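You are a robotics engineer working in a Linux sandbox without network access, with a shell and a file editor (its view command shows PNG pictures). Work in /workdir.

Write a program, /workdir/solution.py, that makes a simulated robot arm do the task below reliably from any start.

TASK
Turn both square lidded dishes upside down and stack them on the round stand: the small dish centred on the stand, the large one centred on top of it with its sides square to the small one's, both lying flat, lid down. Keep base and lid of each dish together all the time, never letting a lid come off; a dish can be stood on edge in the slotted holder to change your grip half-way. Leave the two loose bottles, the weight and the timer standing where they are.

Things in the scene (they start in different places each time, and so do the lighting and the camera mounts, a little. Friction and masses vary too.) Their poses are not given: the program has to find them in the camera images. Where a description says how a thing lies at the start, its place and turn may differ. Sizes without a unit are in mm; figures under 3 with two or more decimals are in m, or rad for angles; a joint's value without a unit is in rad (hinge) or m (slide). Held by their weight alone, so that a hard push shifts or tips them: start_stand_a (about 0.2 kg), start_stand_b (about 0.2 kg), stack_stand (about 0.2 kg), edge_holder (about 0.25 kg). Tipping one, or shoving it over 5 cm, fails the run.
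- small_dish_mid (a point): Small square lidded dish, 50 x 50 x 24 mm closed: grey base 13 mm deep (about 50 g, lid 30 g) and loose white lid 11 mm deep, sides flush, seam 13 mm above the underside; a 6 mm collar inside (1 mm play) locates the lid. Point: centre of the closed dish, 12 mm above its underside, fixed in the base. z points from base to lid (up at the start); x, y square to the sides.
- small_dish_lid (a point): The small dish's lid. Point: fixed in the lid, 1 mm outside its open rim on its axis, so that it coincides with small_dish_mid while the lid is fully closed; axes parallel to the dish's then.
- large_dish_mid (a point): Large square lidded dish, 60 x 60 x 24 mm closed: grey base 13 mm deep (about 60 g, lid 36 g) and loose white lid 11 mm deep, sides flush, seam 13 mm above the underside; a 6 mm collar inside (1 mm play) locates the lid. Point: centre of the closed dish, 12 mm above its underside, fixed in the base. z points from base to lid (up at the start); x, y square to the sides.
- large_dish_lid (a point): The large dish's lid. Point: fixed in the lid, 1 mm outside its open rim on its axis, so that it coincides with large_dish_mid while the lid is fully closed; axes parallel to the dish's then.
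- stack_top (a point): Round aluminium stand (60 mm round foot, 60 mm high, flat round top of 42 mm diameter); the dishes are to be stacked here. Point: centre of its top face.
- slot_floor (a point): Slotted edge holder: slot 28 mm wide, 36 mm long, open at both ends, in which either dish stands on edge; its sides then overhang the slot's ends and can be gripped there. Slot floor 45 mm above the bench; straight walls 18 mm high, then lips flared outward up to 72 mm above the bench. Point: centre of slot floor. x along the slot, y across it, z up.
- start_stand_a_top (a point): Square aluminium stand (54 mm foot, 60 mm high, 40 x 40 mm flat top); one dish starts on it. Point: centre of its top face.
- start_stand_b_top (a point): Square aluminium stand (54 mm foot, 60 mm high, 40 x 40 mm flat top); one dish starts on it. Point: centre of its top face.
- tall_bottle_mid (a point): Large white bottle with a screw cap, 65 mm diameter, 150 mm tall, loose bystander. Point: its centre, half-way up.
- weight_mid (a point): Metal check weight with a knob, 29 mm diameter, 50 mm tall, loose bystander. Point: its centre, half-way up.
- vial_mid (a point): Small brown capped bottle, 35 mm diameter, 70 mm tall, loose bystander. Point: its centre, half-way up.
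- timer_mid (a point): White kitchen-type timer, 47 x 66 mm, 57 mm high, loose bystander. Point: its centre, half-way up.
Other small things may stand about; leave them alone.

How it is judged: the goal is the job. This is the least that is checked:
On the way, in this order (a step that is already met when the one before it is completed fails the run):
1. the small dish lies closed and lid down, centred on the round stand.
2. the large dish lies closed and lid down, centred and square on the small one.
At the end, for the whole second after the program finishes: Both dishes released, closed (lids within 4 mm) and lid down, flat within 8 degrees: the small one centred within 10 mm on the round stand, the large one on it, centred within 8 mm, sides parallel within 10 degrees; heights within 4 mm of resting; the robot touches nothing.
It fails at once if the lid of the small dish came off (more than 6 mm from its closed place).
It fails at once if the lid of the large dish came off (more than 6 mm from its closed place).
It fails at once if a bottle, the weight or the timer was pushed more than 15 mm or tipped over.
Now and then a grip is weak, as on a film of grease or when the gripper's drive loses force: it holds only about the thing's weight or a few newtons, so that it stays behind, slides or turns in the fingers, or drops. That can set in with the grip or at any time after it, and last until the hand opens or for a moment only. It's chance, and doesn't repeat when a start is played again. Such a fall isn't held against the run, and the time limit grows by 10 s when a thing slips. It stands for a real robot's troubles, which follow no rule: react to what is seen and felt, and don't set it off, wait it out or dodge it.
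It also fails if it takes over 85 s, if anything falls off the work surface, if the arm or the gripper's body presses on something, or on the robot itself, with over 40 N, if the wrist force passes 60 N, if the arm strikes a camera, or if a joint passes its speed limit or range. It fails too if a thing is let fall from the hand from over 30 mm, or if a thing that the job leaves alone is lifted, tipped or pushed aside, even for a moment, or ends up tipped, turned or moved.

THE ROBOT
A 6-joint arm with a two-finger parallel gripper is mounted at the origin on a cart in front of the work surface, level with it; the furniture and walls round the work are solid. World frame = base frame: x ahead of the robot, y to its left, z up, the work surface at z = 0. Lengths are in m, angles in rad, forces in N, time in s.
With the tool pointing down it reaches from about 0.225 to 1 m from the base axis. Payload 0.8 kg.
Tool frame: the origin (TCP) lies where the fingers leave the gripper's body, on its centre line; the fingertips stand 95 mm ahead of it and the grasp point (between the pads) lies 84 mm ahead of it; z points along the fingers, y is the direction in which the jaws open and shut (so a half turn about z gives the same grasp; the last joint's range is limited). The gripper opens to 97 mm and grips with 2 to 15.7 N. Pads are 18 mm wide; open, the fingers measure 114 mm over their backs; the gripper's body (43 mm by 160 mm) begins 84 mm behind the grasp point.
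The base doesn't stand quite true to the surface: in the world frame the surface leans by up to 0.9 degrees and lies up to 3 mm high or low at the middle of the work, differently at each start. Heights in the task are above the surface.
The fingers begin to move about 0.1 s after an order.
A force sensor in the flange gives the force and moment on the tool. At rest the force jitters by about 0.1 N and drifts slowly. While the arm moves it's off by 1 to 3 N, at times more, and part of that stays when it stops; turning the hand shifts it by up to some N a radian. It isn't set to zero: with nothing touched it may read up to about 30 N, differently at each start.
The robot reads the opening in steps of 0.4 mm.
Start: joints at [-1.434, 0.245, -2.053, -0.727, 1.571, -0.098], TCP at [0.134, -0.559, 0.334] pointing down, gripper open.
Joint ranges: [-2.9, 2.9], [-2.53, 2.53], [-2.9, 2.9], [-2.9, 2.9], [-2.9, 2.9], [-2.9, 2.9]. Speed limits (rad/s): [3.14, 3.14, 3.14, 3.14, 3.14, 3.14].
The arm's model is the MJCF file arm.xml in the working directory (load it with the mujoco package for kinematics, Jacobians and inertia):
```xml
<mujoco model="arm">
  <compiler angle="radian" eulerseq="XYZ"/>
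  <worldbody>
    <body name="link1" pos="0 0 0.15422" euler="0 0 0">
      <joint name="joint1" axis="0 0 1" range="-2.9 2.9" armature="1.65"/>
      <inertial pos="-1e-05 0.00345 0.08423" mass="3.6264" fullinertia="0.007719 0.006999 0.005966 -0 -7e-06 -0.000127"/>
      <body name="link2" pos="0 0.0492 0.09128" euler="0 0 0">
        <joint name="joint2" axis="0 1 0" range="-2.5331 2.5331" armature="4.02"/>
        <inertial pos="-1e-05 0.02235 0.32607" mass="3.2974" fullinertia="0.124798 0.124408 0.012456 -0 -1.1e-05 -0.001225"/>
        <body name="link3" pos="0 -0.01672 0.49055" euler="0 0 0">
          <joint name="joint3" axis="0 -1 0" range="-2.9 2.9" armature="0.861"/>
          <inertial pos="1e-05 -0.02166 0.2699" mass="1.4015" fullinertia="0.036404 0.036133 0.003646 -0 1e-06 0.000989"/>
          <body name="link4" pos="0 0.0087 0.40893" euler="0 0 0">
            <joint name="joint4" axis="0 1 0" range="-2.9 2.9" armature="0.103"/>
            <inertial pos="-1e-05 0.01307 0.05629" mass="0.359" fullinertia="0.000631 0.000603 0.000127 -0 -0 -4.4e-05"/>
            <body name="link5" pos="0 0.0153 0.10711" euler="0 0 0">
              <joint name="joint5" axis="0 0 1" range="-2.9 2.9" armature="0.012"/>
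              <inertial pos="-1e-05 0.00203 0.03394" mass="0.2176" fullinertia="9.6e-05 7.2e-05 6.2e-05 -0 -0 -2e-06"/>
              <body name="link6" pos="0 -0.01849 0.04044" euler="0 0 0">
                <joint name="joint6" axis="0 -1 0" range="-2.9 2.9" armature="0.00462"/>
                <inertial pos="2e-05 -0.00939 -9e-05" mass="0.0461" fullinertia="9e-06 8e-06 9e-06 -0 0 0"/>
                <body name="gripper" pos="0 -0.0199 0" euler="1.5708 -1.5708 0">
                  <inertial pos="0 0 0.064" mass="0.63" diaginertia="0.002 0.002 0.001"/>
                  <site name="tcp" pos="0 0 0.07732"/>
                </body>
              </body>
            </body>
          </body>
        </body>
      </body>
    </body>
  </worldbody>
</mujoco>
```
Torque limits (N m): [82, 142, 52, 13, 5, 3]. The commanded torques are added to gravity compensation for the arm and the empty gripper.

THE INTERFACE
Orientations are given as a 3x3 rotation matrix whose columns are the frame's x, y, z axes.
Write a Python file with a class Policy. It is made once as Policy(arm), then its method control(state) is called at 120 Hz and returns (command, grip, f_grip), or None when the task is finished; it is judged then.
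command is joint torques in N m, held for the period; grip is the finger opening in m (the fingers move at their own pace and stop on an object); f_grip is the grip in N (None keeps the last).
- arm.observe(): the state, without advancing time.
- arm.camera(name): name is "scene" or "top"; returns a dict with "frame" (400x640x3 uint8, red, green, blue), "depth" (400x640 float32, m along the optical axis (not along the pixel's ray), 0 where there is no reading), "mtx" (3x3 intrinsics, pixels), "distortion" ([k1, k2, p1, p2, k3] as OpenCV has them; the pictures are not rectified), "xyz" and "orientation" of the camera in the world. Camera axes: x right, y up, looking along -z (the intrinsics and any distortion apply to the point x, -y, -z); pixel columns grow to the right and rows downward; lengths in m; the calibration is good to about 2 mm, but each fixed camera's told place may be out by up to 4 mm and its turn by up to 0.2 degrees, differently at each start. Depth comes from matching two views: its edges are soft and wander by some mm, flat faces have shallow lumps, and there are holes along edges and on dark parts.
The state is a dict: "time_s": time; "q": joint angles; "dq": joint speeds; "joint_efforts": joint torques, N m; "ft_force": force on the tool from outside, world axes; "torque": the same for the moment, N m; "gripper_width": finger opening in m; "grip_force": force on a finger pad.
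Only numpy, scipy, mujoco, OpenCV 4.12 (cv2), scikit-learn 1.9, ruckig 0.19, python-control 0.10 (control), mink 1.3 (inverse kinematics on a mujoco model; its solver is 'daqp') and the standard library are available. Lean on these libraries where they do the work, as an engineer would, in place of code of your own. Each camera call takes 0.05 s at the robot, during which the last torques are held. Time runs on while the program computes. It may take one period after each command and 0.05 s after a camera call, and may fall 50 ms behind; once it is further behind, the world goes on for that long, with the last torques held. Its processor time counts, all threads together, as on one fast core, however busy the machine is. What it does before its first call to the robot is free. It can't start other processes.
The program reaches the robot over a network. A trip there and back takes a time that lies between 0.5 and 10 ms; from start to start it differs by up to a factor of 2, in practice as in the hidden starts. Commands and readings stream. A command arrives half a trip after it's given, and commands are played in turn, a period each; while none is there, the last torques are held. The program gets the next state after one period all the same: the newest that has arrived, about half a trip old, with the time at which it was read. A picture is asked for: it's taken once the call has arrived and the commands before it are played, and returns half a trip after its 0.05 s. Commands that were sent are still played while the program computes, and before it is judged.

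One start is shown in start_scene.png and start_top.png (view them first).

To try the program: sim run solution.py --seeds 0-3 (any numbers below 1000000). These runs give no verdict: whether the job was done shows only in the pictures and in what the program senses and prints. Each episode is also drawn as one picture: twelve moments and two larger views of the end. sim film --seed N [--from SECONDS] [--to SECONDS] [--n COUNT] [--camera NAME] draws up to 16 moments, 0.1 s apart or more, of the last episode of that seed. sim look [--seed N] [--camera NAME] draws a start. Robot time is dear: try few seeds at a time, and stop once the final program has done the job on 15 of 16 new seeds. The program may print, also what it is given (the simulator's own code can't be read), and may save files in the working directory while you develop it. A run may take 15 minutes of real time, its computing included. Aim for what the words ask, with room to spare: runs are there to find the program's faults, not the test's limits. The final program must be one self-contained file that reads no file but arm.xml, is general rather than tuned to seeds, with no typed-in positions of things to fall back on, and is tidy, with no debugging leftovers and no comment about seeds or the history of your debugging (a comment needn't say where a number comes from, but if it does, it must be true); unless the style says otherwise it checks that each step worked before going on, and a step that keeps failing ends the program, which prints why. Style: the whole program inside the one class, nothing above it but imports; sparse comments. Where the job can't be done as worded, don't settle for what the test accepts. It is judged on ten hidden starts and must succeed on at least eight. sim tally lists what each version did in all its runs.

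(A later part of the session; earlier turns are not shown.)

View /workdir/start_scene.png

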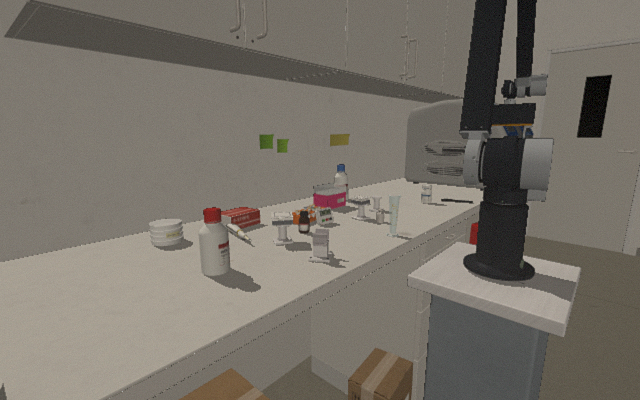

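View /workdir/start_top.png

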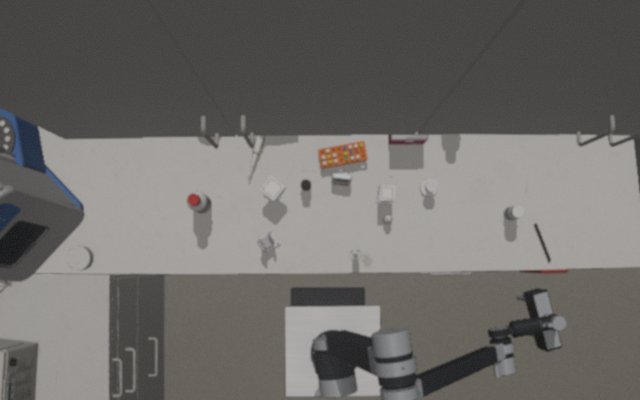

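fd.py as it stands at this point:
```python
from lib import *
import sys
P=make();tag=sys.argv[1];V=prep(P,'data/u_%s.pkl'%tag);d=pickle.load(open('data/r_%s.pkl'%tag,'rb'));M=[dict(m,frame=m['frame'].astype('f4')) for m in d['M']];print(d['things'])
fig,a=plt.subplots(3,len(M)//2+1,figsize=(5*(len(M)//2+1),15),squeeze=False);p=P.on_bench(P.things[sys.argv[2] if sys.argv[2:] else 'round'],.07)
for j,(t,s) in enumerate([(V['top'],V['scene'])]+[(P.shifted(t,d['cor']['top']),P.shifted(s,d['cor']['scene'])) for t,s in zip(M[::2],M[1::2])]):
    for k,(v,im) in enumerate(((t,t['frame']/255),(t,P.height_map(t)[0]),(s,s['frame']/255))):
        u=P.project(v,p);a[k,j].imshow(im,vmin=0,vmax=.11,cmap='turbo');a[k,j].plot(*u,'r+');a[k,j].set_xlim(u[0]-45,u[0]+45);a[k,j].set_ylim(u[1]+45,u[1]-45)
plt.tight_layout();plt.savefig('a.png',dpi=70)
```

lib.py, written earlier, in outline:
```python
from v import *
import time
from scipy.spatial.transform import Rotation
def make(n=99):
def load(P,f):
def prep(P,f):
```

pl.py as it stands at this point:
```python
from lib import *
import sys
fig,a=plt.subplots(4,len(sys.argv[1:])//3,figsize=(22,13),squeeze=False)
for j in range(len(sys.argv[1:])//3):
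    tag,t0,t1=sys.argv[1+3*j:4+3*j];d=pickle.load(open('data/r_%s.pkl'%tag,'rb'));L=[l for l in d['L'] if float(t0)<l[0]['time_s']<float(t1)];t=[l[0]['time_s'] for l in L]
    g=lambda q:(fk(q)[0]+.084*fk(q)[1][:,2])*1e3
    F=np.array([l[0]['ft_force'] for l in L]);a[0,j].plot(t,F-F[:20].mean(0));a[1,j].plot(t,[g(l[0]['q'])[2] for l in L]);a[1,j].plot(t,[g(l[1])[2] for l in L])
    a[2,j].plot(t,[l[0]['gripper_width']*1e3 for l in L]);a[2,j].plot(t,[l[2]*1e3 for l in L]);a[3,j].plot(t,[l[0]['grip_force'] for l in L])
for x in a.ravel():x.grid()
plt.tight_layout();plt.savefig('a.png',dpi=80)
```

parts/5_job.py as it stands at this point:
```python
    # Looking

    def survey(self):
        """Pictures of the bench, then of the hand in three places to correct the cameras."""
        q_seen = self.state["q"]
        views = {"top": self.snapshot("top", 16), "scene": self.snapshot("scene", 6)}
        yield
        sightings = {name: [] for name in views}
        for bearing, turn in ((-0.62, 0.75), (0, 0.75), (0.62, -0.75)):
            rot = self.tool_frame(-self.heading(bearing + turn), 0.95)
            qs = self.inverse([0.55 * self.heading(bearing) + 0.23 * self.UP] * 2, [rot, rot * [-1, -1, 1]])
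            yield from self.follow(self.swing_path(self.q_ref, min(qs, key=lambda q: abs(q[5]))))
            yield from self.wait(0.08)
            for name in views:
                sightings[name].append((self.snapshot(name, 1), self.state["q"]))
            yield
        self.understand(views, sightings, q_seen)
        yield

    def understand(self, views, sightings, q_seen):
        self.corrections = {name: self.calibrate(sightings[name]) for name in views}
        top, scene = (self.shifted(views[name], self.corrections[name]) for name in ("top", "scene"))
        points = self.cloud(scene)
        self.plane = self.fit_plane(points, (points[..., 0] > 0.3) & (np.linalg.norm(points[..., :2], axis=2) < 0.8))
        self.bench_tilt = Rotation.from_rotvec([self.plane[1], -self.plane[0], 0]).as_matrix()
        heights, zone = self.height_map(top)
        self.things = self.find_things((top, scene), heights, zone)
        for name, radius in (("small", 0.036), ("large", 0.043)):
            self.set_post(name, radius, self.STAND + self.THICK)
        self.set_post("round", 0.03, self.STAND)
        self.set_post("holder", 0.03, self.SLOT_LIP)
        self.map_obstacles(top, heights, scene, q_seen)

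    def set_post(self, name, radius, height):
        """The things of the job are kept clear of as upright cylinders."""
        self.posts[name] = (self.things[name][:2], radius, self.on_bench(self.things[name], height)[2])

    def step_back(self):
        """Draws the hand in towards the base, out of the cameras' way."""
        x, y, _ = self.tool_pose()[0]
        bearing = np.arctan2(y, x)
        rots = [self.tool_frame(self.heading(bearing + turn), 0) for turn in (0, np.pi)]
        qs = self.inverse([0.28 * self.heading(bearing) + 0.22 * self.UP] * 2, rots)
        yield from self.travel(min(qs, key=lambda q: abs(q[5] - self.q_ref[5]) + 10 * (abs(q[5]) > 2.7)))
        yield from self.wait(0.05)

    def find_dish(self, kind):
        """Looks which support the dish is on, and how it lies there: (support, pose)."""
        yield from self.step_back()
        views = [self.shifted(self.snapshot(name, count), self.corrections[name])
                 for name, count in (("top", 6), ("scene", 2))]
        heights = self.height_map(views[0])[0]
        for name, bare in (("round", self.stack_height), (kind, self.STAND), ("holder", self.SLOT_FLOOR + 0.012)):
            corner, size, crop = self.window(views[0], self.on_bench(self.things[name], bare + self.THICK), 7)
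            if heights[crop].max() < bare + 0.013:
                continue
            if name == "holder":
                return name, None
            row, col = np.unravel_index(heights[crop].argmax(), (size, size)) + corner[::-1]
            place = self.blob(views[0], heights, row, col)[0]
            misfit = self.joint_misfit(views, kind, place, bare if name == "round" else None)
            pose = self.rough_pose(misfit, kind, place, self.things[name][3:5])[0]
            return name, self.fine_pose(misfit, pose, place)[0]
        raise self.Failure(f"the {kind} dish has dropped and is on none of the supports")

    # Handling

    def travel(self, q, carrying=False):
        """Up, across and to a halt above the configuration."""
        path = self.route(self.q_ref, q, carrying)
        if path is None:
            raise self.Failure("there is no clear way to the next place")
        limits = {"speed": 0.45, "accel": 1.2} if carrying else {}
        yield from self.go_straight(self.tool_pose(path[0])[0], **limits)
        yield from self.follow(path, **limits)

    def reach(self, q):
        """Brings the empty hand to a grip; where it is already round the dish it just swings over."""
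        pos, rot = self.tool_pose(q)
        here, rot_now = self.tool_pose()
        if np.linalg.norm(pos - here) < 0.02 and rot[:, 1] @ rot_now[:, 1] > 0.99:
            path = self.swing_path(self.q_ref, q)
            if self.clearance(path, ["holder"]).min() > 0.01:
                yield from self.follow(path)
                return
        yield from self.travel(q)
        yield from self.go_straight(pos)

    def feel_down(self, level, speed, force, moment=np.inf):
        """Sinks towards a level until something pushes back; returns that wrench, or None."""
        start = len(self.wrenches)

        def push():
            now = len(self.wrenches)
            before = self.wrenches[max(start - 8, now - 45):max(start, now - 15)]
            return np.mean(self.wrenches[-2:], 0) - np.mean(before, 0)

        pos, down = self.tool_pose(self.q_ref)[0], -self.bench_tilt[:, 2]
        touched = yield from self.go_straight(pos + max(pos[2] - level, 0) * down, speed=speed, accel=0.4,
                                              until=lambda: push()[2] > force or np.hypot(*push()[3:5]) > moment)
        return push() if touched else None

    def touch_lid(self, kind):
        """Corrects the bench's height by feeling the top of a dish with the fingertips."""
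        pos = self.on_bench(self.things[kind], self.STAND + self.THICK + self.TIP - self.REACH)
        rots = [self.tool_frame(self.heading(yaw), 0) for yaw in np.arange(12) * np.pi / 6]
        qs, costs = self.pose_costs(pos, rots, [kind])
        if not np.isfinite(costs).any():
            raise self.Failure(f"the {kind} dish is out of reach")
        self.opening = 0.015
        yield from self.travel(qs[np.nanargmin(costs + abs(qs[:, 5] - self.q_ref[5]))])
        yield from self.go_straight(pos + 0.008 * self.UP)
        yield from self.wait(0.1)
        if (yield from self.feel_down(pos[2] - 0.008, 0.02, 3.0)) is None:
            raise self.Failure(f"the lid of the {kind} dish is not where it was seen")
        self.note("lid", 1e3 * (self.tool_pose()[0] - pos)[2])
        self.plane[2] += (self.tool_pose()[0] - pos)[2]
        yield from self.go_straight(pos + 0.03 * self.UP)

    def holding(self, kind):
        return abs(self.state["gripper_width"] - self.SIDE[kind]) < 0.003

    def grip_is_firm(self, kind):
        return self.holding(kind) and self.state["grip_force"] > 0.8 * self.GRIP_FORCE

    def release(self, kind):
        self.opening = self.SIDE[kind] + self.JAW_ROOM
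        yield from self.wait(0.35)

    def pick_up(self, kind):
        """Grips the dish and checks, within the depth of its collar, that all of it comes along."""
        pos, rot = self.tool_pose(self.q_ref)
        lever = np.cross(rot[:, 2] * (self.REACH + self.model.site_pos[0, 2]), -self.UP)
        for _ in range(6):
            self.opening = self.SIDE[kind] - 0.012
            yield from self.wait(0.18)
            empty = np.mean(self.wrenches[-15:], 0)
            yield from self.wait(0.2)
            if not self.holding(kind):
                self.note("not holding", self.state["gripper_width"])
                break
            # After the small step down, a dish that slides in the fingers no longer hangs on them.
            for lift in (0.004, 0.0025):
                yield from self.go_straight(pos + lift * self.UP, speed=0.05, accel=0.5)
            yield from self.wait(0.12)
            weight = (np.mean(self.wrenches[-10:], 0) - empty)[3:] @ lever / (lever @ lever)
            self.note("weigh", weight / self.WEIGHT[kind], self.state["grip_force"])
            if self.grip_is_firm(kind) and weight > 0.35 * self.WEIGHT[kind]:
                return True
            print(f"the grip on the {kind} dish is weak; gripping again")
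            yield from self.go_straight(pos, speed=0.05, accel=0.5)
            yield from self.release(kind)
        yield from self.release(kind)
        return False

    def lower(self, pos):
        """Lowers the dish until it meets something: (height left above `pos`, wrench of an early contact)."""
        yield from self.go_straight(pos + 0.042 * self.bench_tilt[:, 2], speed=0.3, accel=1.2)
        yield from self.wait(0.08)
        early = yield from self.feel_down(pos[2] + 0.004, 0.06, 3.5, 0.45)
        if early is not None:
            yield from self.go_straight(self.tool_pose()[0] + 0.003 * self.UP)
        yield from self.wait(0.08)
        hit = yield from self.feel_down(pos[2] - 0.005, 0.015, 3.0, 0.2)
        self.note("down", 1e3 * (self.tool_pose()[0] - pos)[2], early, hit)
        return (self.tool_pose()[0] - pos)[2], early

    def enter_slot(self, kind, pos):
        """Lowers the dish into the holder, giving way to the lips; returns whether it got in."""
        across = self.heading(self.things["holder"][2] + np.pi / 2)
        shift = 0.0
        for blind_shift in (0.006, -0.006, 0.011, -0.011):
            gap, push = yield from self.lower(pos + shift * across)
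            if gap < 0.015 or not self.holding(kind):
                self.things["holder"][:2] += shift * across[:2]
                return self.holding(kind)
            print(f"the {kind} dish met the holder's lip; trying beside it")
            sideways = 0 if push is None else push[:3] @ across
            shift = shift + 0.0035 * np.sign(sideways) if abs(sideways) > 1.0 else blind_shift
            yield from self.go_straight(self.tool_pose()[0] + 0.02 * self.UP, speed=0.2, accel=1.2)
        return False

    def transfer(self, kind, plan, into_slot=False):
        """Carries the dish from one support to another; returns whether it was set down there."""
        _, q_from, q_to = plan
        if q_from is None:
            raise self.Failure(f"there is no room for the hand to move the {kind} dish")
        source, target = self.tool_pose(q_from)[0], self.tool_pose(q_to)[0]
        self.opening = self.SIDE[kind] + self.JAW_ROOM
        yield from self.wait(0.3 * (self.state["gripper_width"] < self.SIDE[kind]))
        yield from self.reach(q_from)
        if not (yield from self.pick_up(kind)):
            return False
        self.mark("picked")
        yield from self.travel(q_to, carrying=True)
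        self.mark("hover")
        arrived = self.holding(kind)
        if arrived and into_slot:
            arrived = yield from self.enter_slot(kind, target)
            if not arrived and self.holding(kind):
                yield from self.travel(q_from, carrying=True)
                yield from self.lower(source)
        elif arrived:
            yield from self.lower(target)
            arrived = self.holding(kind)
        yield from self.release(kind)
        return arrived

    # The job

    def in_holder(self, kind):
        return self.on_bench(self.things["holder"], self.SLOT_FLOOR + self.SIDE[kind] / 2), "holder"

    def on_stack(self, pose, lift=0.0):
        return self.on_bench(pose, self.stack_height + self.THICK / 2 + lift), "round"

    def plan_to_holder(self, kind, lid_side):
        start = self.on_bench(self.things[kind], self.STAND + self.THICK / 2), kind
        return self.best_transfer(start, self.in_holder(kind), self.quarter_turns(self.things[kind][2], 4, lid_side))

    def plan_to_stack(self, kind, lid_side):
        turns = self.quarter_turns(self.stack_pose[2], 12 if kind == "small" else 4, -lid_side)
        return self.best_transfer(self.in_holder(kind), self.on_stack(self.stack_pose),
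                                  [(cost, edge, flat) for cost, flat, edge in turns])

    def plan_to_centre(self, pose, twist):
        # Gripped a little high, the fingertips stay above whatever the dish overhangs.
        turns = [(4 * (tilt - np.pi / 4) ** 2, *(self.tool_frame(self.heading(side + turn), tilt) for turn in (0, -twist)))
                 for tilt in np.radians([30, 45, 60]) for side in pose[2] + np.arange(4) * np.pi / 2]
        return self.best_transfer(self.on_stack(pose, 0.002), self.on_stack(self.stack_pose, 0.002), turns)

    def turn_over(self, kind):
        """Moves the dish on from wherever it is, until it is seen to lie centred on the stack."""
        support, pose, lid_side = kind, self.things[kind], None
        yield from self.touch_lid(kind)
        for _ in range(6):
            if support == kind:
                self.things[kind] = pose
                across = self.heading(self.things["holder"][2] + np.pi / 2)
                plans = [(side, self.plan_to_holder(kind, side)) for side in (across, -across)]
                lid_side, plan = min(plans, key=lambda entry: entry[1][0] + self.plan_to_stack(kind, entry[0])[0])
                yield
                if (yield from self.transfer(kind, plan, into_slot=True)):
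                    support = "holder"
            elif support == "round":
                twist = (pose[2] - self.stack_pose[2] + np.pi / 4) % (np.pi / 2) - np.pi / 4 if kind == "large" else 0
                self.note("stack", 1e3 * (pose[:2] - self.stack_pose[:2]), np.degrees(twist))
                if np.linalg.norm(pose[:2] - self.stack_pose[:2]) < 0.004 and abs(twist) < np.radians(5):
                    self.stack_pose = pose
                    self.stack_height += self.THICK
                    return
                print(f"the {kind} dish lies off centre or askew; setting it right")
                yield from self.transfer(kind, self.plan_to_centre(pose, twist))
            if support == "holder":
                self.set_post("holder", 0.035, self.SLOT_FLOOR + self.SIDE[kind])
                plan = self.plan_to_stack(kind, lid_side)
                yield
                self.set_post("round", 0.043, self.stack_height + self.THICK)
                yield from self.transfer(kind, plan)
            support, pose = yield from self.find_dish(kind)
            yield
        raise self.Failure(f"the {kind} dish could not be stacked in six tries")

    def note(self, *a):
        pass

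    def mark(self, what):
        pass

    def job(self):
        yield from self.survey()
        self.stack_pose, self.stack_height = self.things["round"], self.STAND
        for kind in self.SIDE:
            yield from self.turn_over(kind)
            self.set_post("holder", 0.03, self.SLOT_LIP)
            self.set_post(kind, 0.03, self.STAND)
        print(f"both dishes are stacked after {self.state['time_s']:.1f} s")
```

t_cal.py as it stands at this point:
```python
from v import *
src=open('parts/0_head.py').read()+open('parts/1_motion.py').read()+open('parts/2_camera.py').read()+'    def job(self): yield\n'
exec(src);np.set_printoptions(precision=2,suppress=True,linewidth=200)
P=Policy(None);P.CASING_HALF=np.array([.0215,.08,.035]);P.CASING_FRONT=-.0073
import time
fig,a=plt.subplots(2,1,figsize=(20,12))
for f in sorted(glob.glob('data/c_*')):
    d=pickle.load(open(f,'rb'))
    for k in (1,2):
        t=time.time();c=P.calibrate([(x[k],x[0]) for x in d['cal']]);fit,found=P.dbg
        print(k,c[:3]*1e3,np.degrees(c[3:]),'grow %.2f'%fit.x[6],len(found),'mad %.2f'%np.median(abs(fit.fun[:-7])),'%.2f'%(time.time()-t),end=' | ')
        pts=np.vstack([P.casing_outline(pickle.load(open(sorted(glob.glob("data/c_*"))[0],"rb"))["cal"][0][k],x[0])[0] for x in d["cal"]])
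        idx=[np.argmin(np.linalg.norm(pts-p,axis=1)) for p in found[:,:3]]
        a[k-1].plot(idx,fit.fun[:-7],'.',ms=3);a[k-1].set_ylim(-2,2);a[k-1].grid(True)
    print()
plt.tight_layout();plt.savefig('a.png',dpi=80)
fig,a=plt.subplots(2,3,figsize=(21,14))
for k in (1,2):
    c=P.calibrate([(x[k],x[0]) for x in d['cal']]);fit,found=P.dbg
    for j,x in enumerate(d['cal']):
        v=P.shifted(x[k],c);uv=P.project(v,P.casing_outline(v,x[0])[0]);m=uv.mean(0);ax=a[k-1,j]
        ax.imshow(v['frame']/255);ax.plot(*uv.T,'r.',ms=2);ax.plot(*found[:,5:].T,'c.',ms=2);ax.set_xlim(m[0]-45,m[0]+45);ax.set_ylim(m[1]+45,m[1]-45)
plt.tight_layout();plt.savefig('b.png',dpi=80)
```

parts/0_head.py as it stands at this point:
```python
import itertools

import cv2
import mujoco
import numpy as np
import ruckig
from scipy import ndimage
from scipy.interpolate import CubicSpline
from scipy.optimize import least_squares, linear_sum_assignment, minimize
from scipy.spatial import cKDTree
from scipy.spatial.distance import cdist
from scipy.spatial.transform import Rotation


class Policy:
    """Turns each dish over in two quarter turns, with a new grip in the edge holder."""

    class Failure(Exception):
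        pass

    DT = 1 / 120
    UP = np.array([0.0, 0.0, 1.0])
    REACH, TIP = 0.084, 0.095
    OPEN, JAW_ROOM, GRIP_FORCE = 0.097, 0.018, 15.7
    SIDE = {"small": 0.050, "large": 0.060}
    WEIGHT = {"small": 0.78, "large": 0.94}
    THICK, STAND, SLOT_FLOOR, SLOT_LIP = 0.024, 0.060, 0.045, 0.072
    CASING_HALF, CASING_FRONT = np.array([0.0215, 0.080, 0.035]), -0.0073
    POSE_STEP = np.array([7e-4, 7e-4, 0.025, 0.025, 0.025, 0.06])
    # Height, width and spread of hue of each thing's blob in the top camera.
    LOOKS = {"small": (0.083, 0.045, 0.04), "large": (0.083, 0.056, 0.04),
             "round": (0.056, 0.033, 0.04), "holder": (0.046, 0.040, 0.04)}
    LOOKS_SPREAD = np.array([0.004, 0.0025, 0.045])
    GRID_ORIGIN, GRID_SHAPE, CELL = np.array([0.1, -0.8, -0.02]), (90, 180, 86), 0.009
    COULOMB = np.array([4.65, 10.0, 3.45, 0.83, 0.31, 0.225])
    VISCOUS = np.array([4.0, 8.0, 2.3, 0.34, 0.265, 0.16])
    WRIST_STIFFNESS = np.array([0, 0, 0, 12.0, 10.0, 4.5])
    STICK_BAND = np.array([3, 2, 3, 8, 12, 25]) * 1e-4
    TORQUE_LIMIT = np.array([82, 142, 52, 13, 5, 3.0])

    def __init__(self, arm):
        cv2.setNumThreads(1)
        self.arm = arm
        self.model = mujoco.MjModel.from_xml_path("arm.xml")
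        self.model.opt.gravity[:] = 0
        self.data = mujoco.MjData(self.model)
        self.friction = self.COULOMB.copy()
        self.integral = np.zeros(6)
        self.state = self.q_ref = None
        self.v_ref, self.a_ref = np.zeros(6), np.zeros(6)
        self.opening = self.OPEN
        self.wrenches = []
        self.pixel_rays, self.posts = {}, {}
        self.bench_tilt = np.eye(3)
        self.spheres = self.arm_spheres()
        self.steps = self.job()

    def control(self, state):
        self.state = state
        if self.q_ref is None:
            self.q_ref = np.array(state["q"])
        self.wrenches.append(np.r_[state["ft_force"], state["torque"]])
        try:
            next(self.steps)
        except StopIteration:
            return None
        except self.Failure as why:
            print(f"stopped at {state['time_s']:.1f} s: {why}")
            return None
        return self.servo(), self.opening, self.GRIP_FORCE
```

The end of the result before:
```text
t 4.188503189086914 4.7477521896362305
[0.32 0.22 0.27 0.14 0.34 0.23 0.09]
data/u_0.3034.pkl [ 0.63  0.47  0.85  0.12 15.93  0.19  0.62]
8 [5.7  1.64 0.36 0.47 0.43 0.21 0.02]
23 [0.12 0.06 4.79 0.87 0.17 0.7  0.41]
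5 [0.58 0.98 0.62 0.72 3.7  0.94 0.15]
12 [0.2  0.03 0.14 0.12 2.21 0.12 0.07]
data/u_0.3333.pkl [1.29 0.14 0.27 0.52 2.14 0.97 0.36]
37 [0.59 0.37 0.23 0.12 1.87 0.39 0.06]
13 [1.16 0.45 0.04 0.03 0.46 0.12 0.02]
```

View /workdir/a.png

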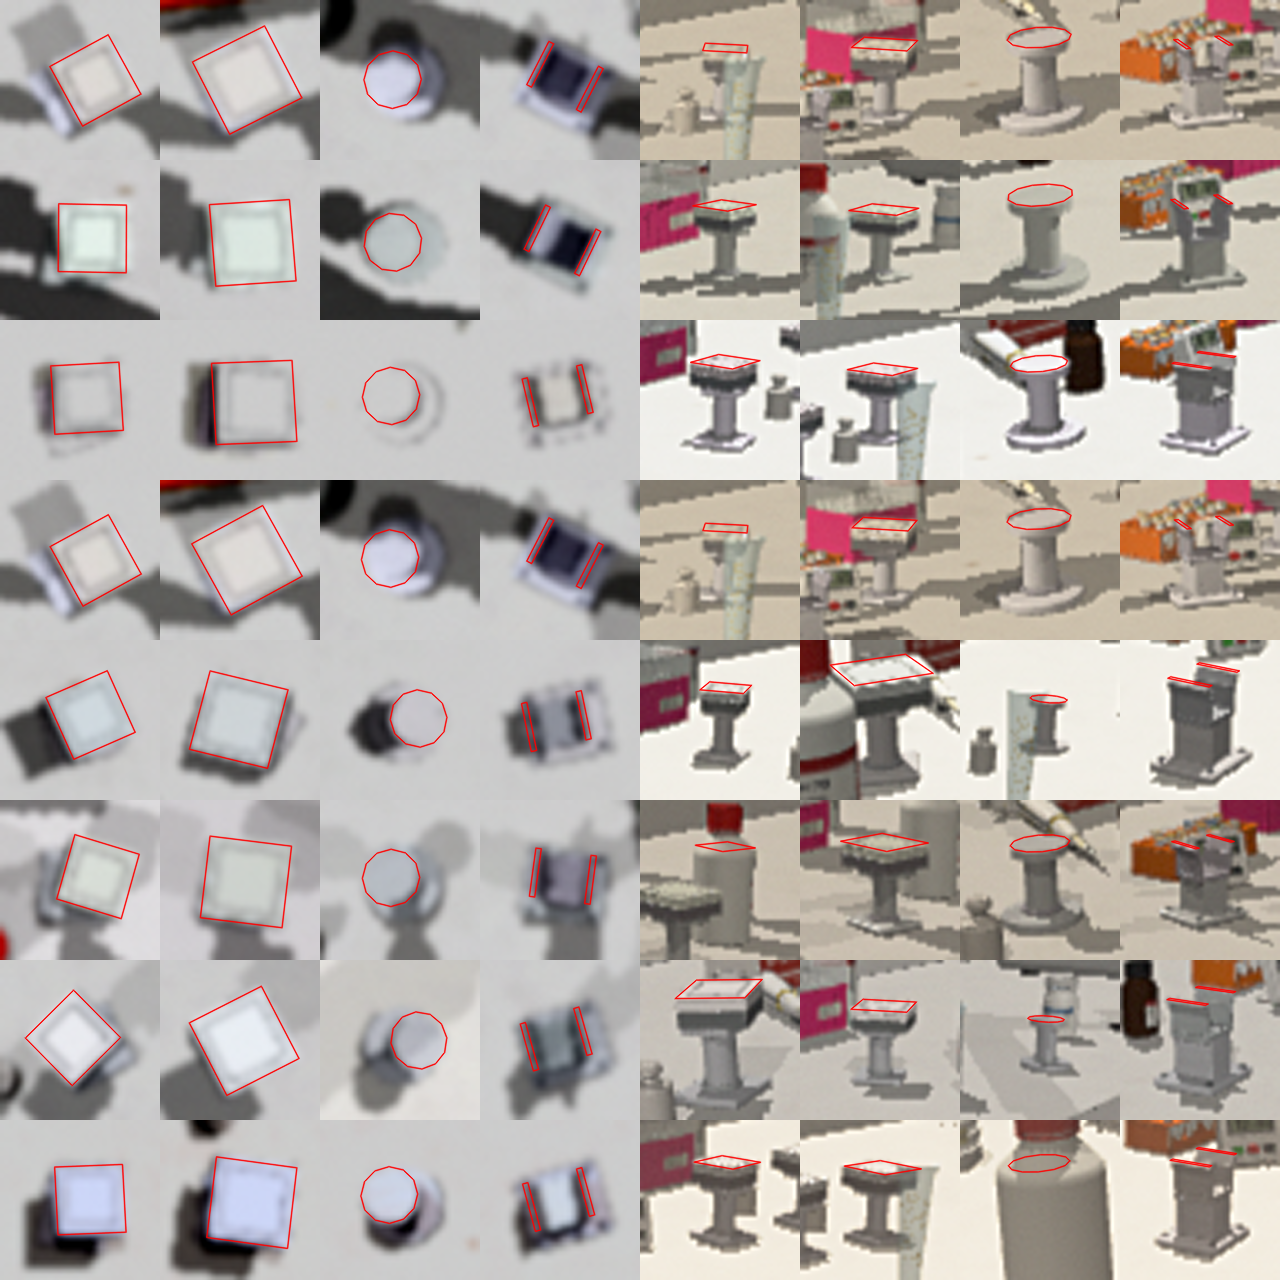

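```bash
cd /workdir; cat parts/*.py dev_tail.py > dev.py
i=60; for f in "{1:(1.4,1)}" "{2:(1.5,1)}" "{1:(0,1.5),3:(0,1.5)}" "{1:(1.2,.03),2:(.6,.035)}"; do echo "$f" > fault.txt; echo "== $f"; sim run dev.py --seeds $i | grep -v peaks; i=$((i+1)); done; rm fault.txt
```

```text
== {1:(1.4,1)}
seed 60: ran (55.62 s, 4.47 s of it while the program computed)
  printed:
    11.2 lid -1.89
    14.8 weigh 0.75 15.7
    18.5 down 29.33 [-1.31  1.21  4.37 -0.51  0.49 -0.19] [-1.62  0.45  2.07 -0.18  0.14 -0.07]
    25.0 weigh 0.7 15.69
    29.5 down 0.55 None [-0.53  1.19  3.38 -0.23  0.23 -0.08]
    32.6 stack [-0.03  2.47] 0.0
    34.8 lid -0.4
    38.5 weigh 1.27 15.7
    42.9 down 1.13 None [0.35 0.17 2.06 0.27 0.02 0.05]
    46.0 weigh 1.25 15.7
    51.0 down -5.51 None None
    54.1 stack [-0.32  2.  ] -0.56
    both dishes are stacked after 54.1 s
    tag 0.3206
seed 60 drawn, picture: /workdir/pics/film_67_60.png
1 run
== {2:(1.5,1)}
seed 61: ran (32.26 s, 3.82 s of it while the program computed)
  printed:
    11.4 lid -0.62
    15.4 weigh 1.07 15.66
    19.9 down -0.18 None [-1.11  0.68  3.07  0.27 -0.01  0.05]
    22.9 weigh 1.13 15.7
    27.7 down 0.54 None [ 0.25  0.54  2.61  0.22 -0.08  0.07]
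    stopped at 30.4 s: the small dish has dropped and is on none of the supports
    tag 0.3018
seed 61 drawn, picture: /workdir/pics/film_68_61.png
1 run
== {1:(0,1.5),3:(0,1.5)}
seed 62: ran (78.43 s, 6.17 s of it while the program computed)
  printed:
    11.7 lid 0.66
    15.4 weigh 1.29 15.65
    24.3 weigh 1.36 15.69
    28.7 down 0.46 None [ 1.12 -0.47  2.39  0.08  0.27  0.07]
    33.4 weigh 1.28 15.7
    41.0 weigh 1.16 15.7
    45.7 down -0.79 None [-1.25  0.33  4.5  -0.7   0.06 -0.16]
    49.0 stack [-0.05 -1.01] 0.0
    51.5 lid 0.01
    55.6 weigh -5.88 15.7
    the grip on the large dish is weak; gripping again
    57.3 weigh -3.61 15.7
    the grip on the large dish is weak; gripping again
    59.0 weigh 1.21 15.7
    64.2 down 0.31 None [-0.38 -0.51  3.5  -0.27 -0.02 -0.06]
    68.1 weigh 1.22 15.7
    72.7 down -0.75 None [-0.64  0.06  3.39 -0.47  0.12 -0.16]
    76.8 stack [-0.58 -1.11] 0.03
    both dishes are stacked after 76.8 s
    tag 0.3136
seed 62 drawn, picture: /workdir/pics/film_69_62.png
1 run
== {1:(1.2,.03),2:(.6,.035)}
seed 63: ran (67.5 s, 5.91 s of it while the program computed)
  printed:
    11.9 lid 1.23
    15.6 weigh 1.06 15.42
    19.6 down 17.69 [ 1.61  1.81  2.99 -0.45  0.05 -0.03] [-0.58 -0.01  1.99 -0.16  0.13 -0.07]
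    the small dish met the holder's lip; trying beside it
    22.8 down 0.2 [-1.46 -0.51  4.32 -0.69  0.28 -0.15] [-0.45  0.97  2.71 -0.28  0.21 -0.14]
    25.7 weigh 0.93 15.64
    31.3 down -0.3 None [-1.23  0.41  2.82  0.12 -0.22  0.04]
    34.5 stack [8.63 0.73] 0.0
    the small dish lies off centre or askew; setting it right
    37.2 weigh 0.96 15.7
    40.2 down 0.26 None [-0.94 -0.39  4.39  0.62  0.17  0.14]
    43.1 stack [-0.25 -0.31] 0.0
    45.5 lid -0.28
    49.2 weigh 1.03 15.65
    54.6 down -0.59 [-2.61 -2.14  5.62  0.5   0.19  0.19] [-1.   -0.41  2.81  0.25  0.08  0.11]
    57.4 weigh 1.23 15.7
    62.8 down -0.24 None [-1.24  0.38  3.17  0.04 -0.22  0.02]
    65.9 stack [-0.02 -0.4 ] -0.51
    both dishes are stacked after 65.9 s
    tag 0.3348
seed 63 drawn, picture: /workdir/pics/film_70_63.png
1 run
```

```bash
cd /workdir; sed -i 's/a\[0,j\].plot(t,F-F\[:20\].mean(0));/a[0,j].plot(t,F-F[:20].mean(0));T=np.array([l[0]["torque"] for l in L]);a[0,j].plot(t,(T-T[:20].mean(0))*10,"--");/' pl.py; python pl.py 0.3136 53.8 59.5 0.3206 45 51.6; python fd.py 0.3018 >/dev/null 2>&1; cp a.png b.png; python pl.py 0.3136 53.8 59.5 0.3206 45 51.6
```

View /workdir/a.png

View /workdir/pics/film_68_61.png

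View /workdir/pics/film_69_62.png

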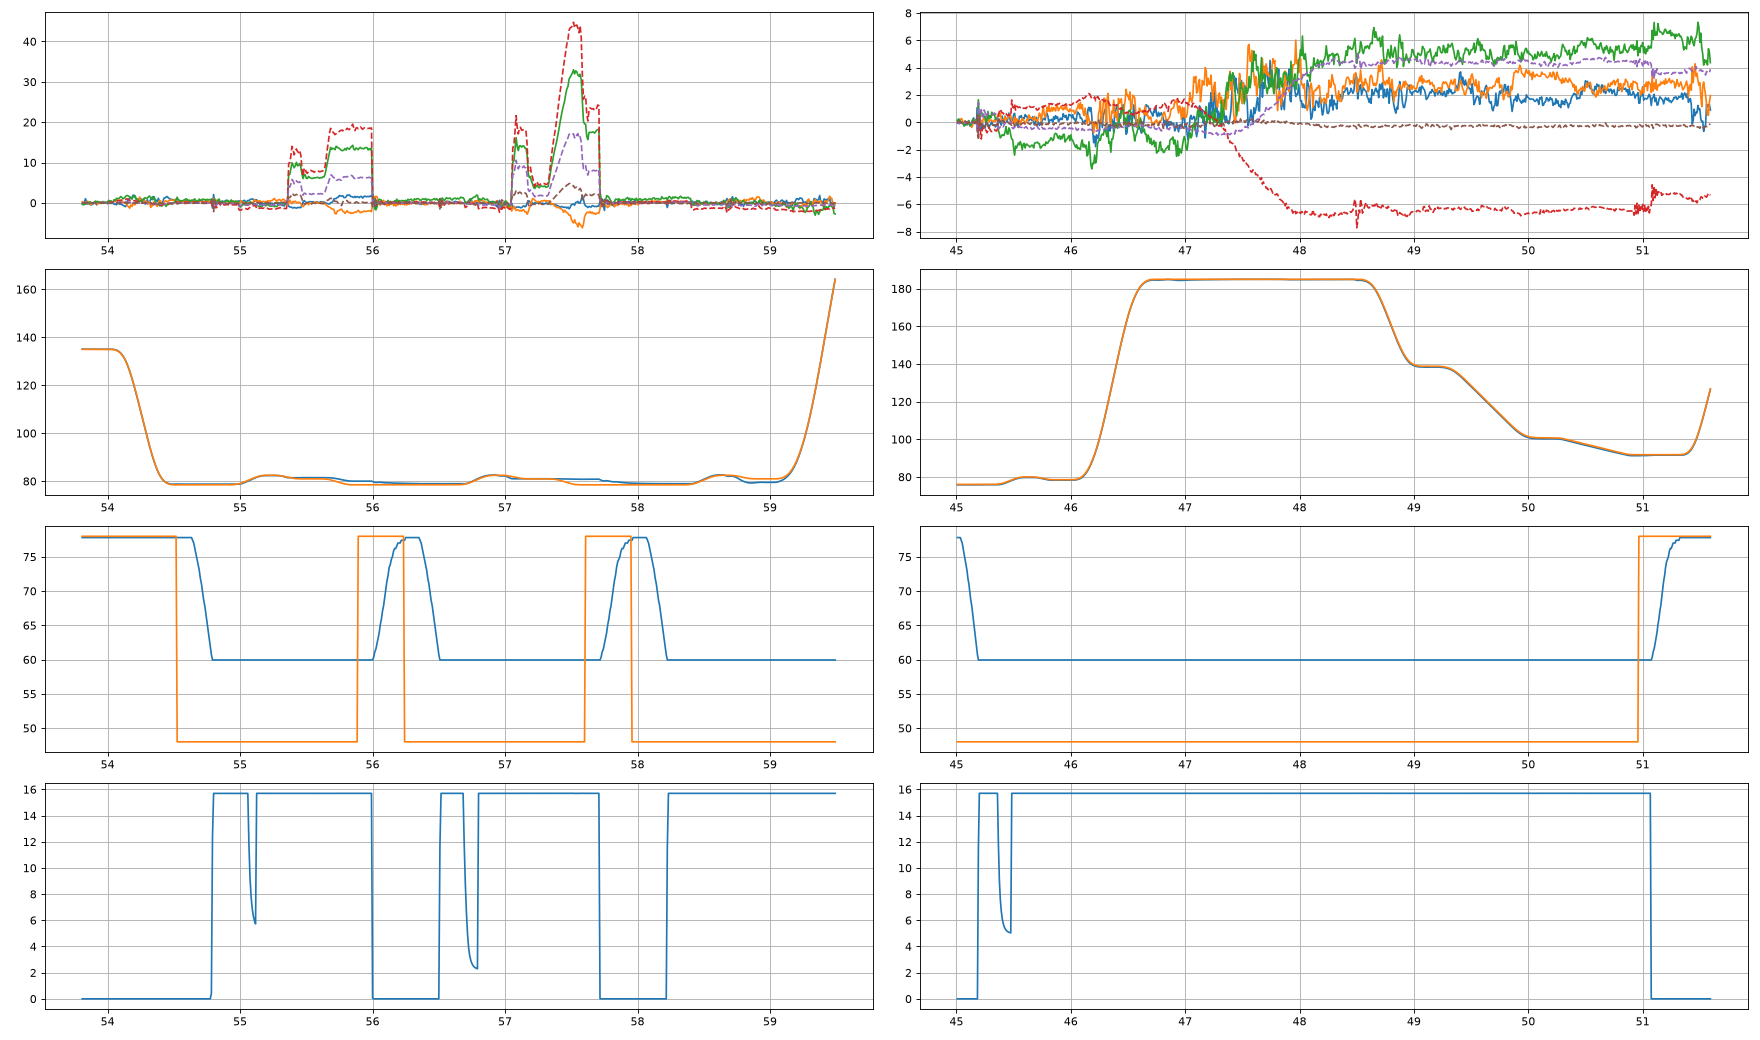

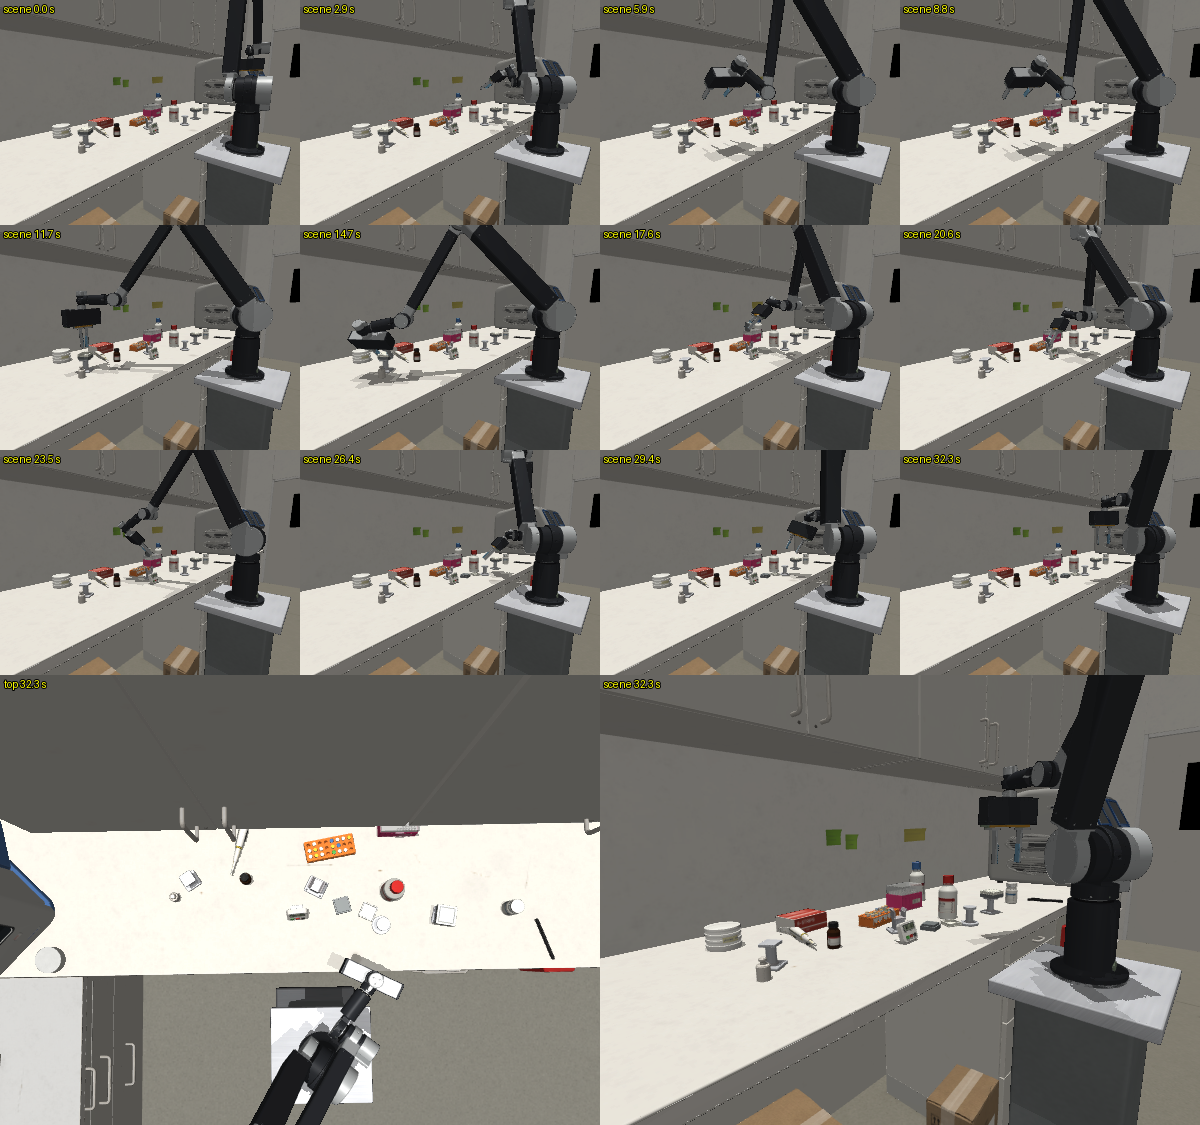

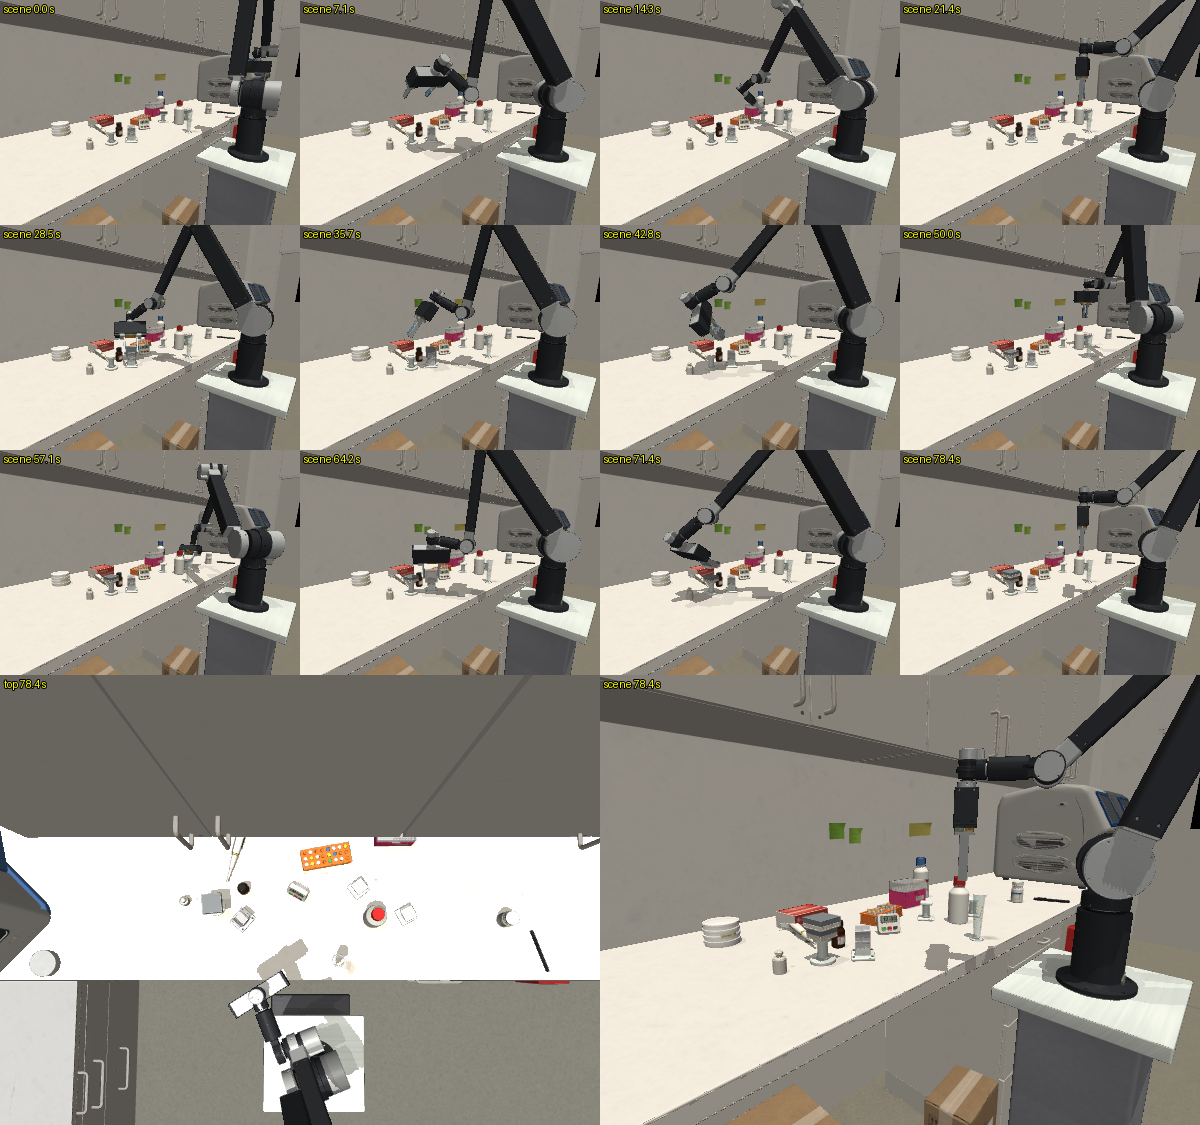

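```bash
cd /workdir; python - <<'E'
s=open('parts/5_job.py').read()
a=s.index("    def travel");b=s.index("    def touch_lid")
s=s[:a]+'''    def way_to(self, q, carrying=False):
        path = self.route(self.q_ref, q, carrying)
        if path is None:
            raise self.Failure("there is no clear way to the next place")
        return path

    def travel(self, q, **limits):
        """Up, across and to a halt above the configuration."""
        path = self.way_to(q, carrying=bool(limits))
        yield from self.go_straight(self.tool_pose(path[0])[0], **limits)
        yield from self.follow(path, **limits)

    def reach(self, q):
        """Brings the empty hand to a grip; returns whether it got there unhindered."""
        pos, rot = self.tool_pose(q)
        here, rot_now = self.tool_pose()
        if np.linalg.norm(pos - here) < 0.02 and rot[:, 1] @ rot_now[:, 1] > 0.99:
            path = self.swing_path(self.q_ref, q)
            if self.clearance(path, ["holder"]).min() > 0.01:
                yield from self.follow(path)
                return True
        yield from self.travel(q)
        return (yield from self.feel_to(pos, speed=0.15, accel=1.2, force=7.0)) is None

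    def feel_to(self, target, speed, accel=0.4, force=3.0, moment=np.inf):
        """Sinks towards a point until something pushes back; returns that wrench, or None."""
        start = len(self.wrenches)

        def push():
            now = len(self.wrenches)
            before = self.wrenches[max(start - 8, now - 45):max(start, now - 15)]
            return np.mean(self.wrenches[-2:], 0) - np.mean(before, 0)

        touched = yield from self.go_straight(target, speed=speed, accel=accel,
                                              until=lambda: push()[2] > force or np.hypot(*push()[3:5]) > moment)
        return push() if touched else None

'''+s[b:]
s=s.replace("self.feel_down(pos[2] - 0.008, 0.02, 3.0)","self.feel_to(pos - 0.008 * self.UP, speed=0.02)")
a=s.index("    def grip_is_firm");b=s.index("    def enter_slot")
s=s[:a]+'''    def grip_is_firm(self, kind, since):
        return self.holding(kind) and min(self.grip_forces[since:]) > 0.8 * self.GRIP_FORCE

    def release(self, kind):
        self.opening = self.SIDE[kind] + self.JAW_ROOM
        yield from self.wait(0.35)

    def pick_up(self, kind):
        """Grips the dish and checks, within the depth of its collar, that all of it comes along."""
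        pos, rot = self.tool_pose(self.q_ref)
        lever = np.cross(rot[:, 2] * (self.REACH + self.model.site_pos[0, 2]), -self.UP)
        for _ in range(6):
            self.opening = self.SIDE[kind] - 0.012
            yield from self.wait(0.18)
            empty = np.mean(self.wrenches[-15:], 0)
            yield from self.wait(0.2)
            if not self.holding(kind):
                self.note("not holding", self.state["gripper_width"] * 1e3)
                break
            gripped = len(self.grip_forces) - 1
            yield from self.go_straight(pos + 0.004 * self.UP, speed=0.05, accel=0.5,
                                        until=lambda: not self.grip_is_firm(kind, gripped))
            # After a small step down, a dish that slides in the fingers no longer hangs on them.
            step = self.tool_pose(self.q_ref)[0] - 0.0015 * self.UP
            resting = yield from self.feel_to(step, speed=0.015, force=4.0, moment=0.35)
            yield from self.wait(0.12)
            weight = (np.mean(self.wrenches[-10:], 0) - empty)[3:] @ lever / (lever @ lever)
            self.note("weigh", weight / self.WEIGHT[kind], min(self.grip_forces[gripped:]), resting)
            if self.grip_is_firm(kind, gripped) and weight > 0.3 * self.WEIGHT[kind]:
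                return True
            print(f"the grip on the {kind} dish is weak; gripping again")
            if resting is None:
                yield from self.feel_to(pos, speed=0.015, moment=0.2)
            yield from self.release(kind)
            yield from self.go_straight(pos)
        yield from self.release(kind)
        return False

    def lower(self, pos):
        """Lowers the dish until it meets something: (height left above `pos`, wrench of an early contact)."""
        normal = self.bench_tilt[:, 2]
        early = yield from self.feel_to(pos + 0.045 * normal, speed=0.25, accel=1.2, force=7.0)
        if early is None:
            yield from self.wait(0.08)
            early = yield from self.feel_to(pos + 0.004 * normal, speed=0.06, force=3.5, moment=0.45)
        if early is not None:
            yield from self.go_straight(self.tool_pose()[0] + 0.003 * normal)
        yield from self.wait(0.08)
        hit = yield from self.feel_to(pos - 0.01 * normal, speed=0.015, moment=0.16)
        self.note("down", 1e3 * (self.tool_pose()[0] - pos)[2], early, hit)
        return (self.tool_pose()[0] - pos)[2], early

'''+s[b:]
a=s.index("        source, target = self.tool_pose");b=s.index("    # The job")
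s=s[:a]+'''        source, target = self.tool_pose(q_from)[0], self.tool_pose(q_to)[0]
        self.opening = self.SIDE[kind] + self.JAW_ROOM
        if not (yield from self.reach(q_from)) or not (yield from self.pick_up(kind)):
            return False
        self.mark("picked")
        path, lifted = self.way_to(q_to, carrying=True), len(self.grip_forces) - 1
        yield from self.go_straight(self.tool_pose(path[0])[0], **self.GENTLY)
        arrived = False
        if self.grip_is_firm(kind, lifted):
            yield from self.follow(path, **self.GENTLY)
            self.note("carried", min(self.grip_forces[lifted:]))
            if self.holding(kind) and into_slot:
                arrived = yield from self.enter_slot(kind, target)
            elif self.holding(kind):
                yield from self.lower(target)
                arrived = True
        if not self.holding(kind):
            print(f"the {kind} dish has slipped from the fingers")
        elif not arrived:
            print(f"putting the {kind} dish back")
            yield from self.travel(q_from, carrying=True)
            yield from self.lower(source)
        arrived = arrived and self.holding(kind)
        yield from self.release(kind)
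        return arrived

'''+s[b:]
s=s.replace('''    def travel(self, q, **limits):
        """Up, across and to a halt above the configuration."""
        path = self.way_to(q, carrying=bool(limits))
''','''    def travel(self, q, carrying=False):
        """Up, across and to a halt above the configuration."""
        path, limits = self.way_to(q, carrying), self.GENTLY if carrying else {}
''')
s=s.replace('''            if gap < 0.015 or not self.holding(kind):
                self.things["holder"][:2] += shift * across[:2]
                return self.holding(kind)
''','''            if not self.holding(kind):
                break
            if gap < 0.015:
                self.things["holder"][:2] += shift * across[:2]
                return True
''')
s=s.replace('''            yield from self.go_straight(self.tool_pose()[0] + 0.02 * self.UP, speed=0.2, accel=1.2)
''','''            clear = max(0.048, gap + 0.015) * self.bench_tilt[:, 2]
            yield from self.go_straight(self.tool_pose()[0] + clear - gap * self.bench_tilt[:, 2], **self.GENTLY)
            yield from self.go_straight(pos + shift * across + clear, **self.GENTLY)
''')
s=s.replace('''        turns = [(4 * (tilt - np.pi / 4) ** 2, *(self.tool_frame(self.heading(side + turn), tilt) for turn in (0, -twist)))
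''','''        turns = [(4 * (tilt - np.pi / 4) ** 2, self.tool_frame(self.heading(side), tilt),
                  self.tool_frame(self.heading(side - twist), tilt))
''')
open('parts/5_job.py','w').write(s)
s=open('parts/0_head.py').read()
s=s.replace("self.wrenches = []","self.wrenches, self.grip_forces = [], []").replace('''        try:
''','''        self.grip_forces.append(state["grip_force"])
        try:
''').replace('    WEIGHT =','    GENTLY = {"speed": 0.45, "accel": 1.2}\n    WEIGHT =')
open('parts/0_head.py','w').write(s)
E
cat > t22.py <<'E'
from lib import *
from multiprocessing import Pool
REF=pickle.load(open('data/ref_b.pkl','rb'));F=CS+sorted(glob.glob('data/s_*'))
def work(key):
    P=make();P.find_things=lambda *a:REF[key];prep(P,F[key] if isinstance(key,int) else key)
    P.q_ref=np.array([.74,.59,-2.41,-2.16,.9,.61]);P.state=dict(q=P.q_ref,time_s=0,gripper_width=.05);P.stack_pose,P.stack_height=P.things['round'],P.STAND;G=[];log=[]
    def feel(t,**k):
        yield from P.go_straight(t if k['speed']>.03 else P.tool_pose()[0]);return None if k['speed']>.03 else np.zeros(6)
    def pick(k):
        yield;return True
    def find(k):
        yield from P.step_back();return 'round',P.stack_pose if k=='large' else np.r_[P.stack_pose[:2],P.yaw,0,0]
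    tr=P.transfer
    def transfer(k,plan,**kw):
        if plan[1] is not None:log.append(plan[0]);j=P.tool_pose(plan[2])[1][:,1];P.yaw=np.arctan2(j[1],j[0])
        return tr(k,plan,**kw)
    P.feel_to,P.pick_up,P.find_dish,P.transfer=feel,pick,find,transfer;P.holding=lambda k:True;P.grip_is_firm=lambda *a:True;pl=P.plane.copy();n=0
    try:
        for k in P.SIDE:
            for _ in P.turn_over(k):
                P.state['q']=P.q_ref;P.plane[:]=pl;n+=1
                if n%6==0:G.append(P.clearance(P.q_ref[None],P.posts)[0])
            P.set_post("holder",.03,P.SLOT_LIP);P.set_post(k,.03,P.STAND)
    except P.Failure as e:return key,str(e)
    return key,round(n/120),round(min(G)*1e3),np.round(log,1)
for r in Pool(4).map(work,list(REF)):print(*r)
E
OMP_NUM_THREADS=1 python t22.py
```

```text
multiprocessing.pool.RemoteTraceback: 
"""
Traceback (most recent call last):
  File "/workdir/t22.py", line 20, in work
    for _ in P.turn_over(k):
             ~~~~~~~~~~~^^^
  File "<string>", line 970, in turn_over
  File "<string>", line 919, in transfer
ValueError: min() iterable argument is empty
"""

The above exception was the direct cause of the following exception:

Traceback (most recent call last):
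  File "/workdir/t22.py", line 26, in <module>
    for r in Pool(4).map(work,list(REF)):print(*r)
             ~~~~~~~~~~~^^^^^^^^^^^^^^^^
ValueError: min() iterable argument is empty
```

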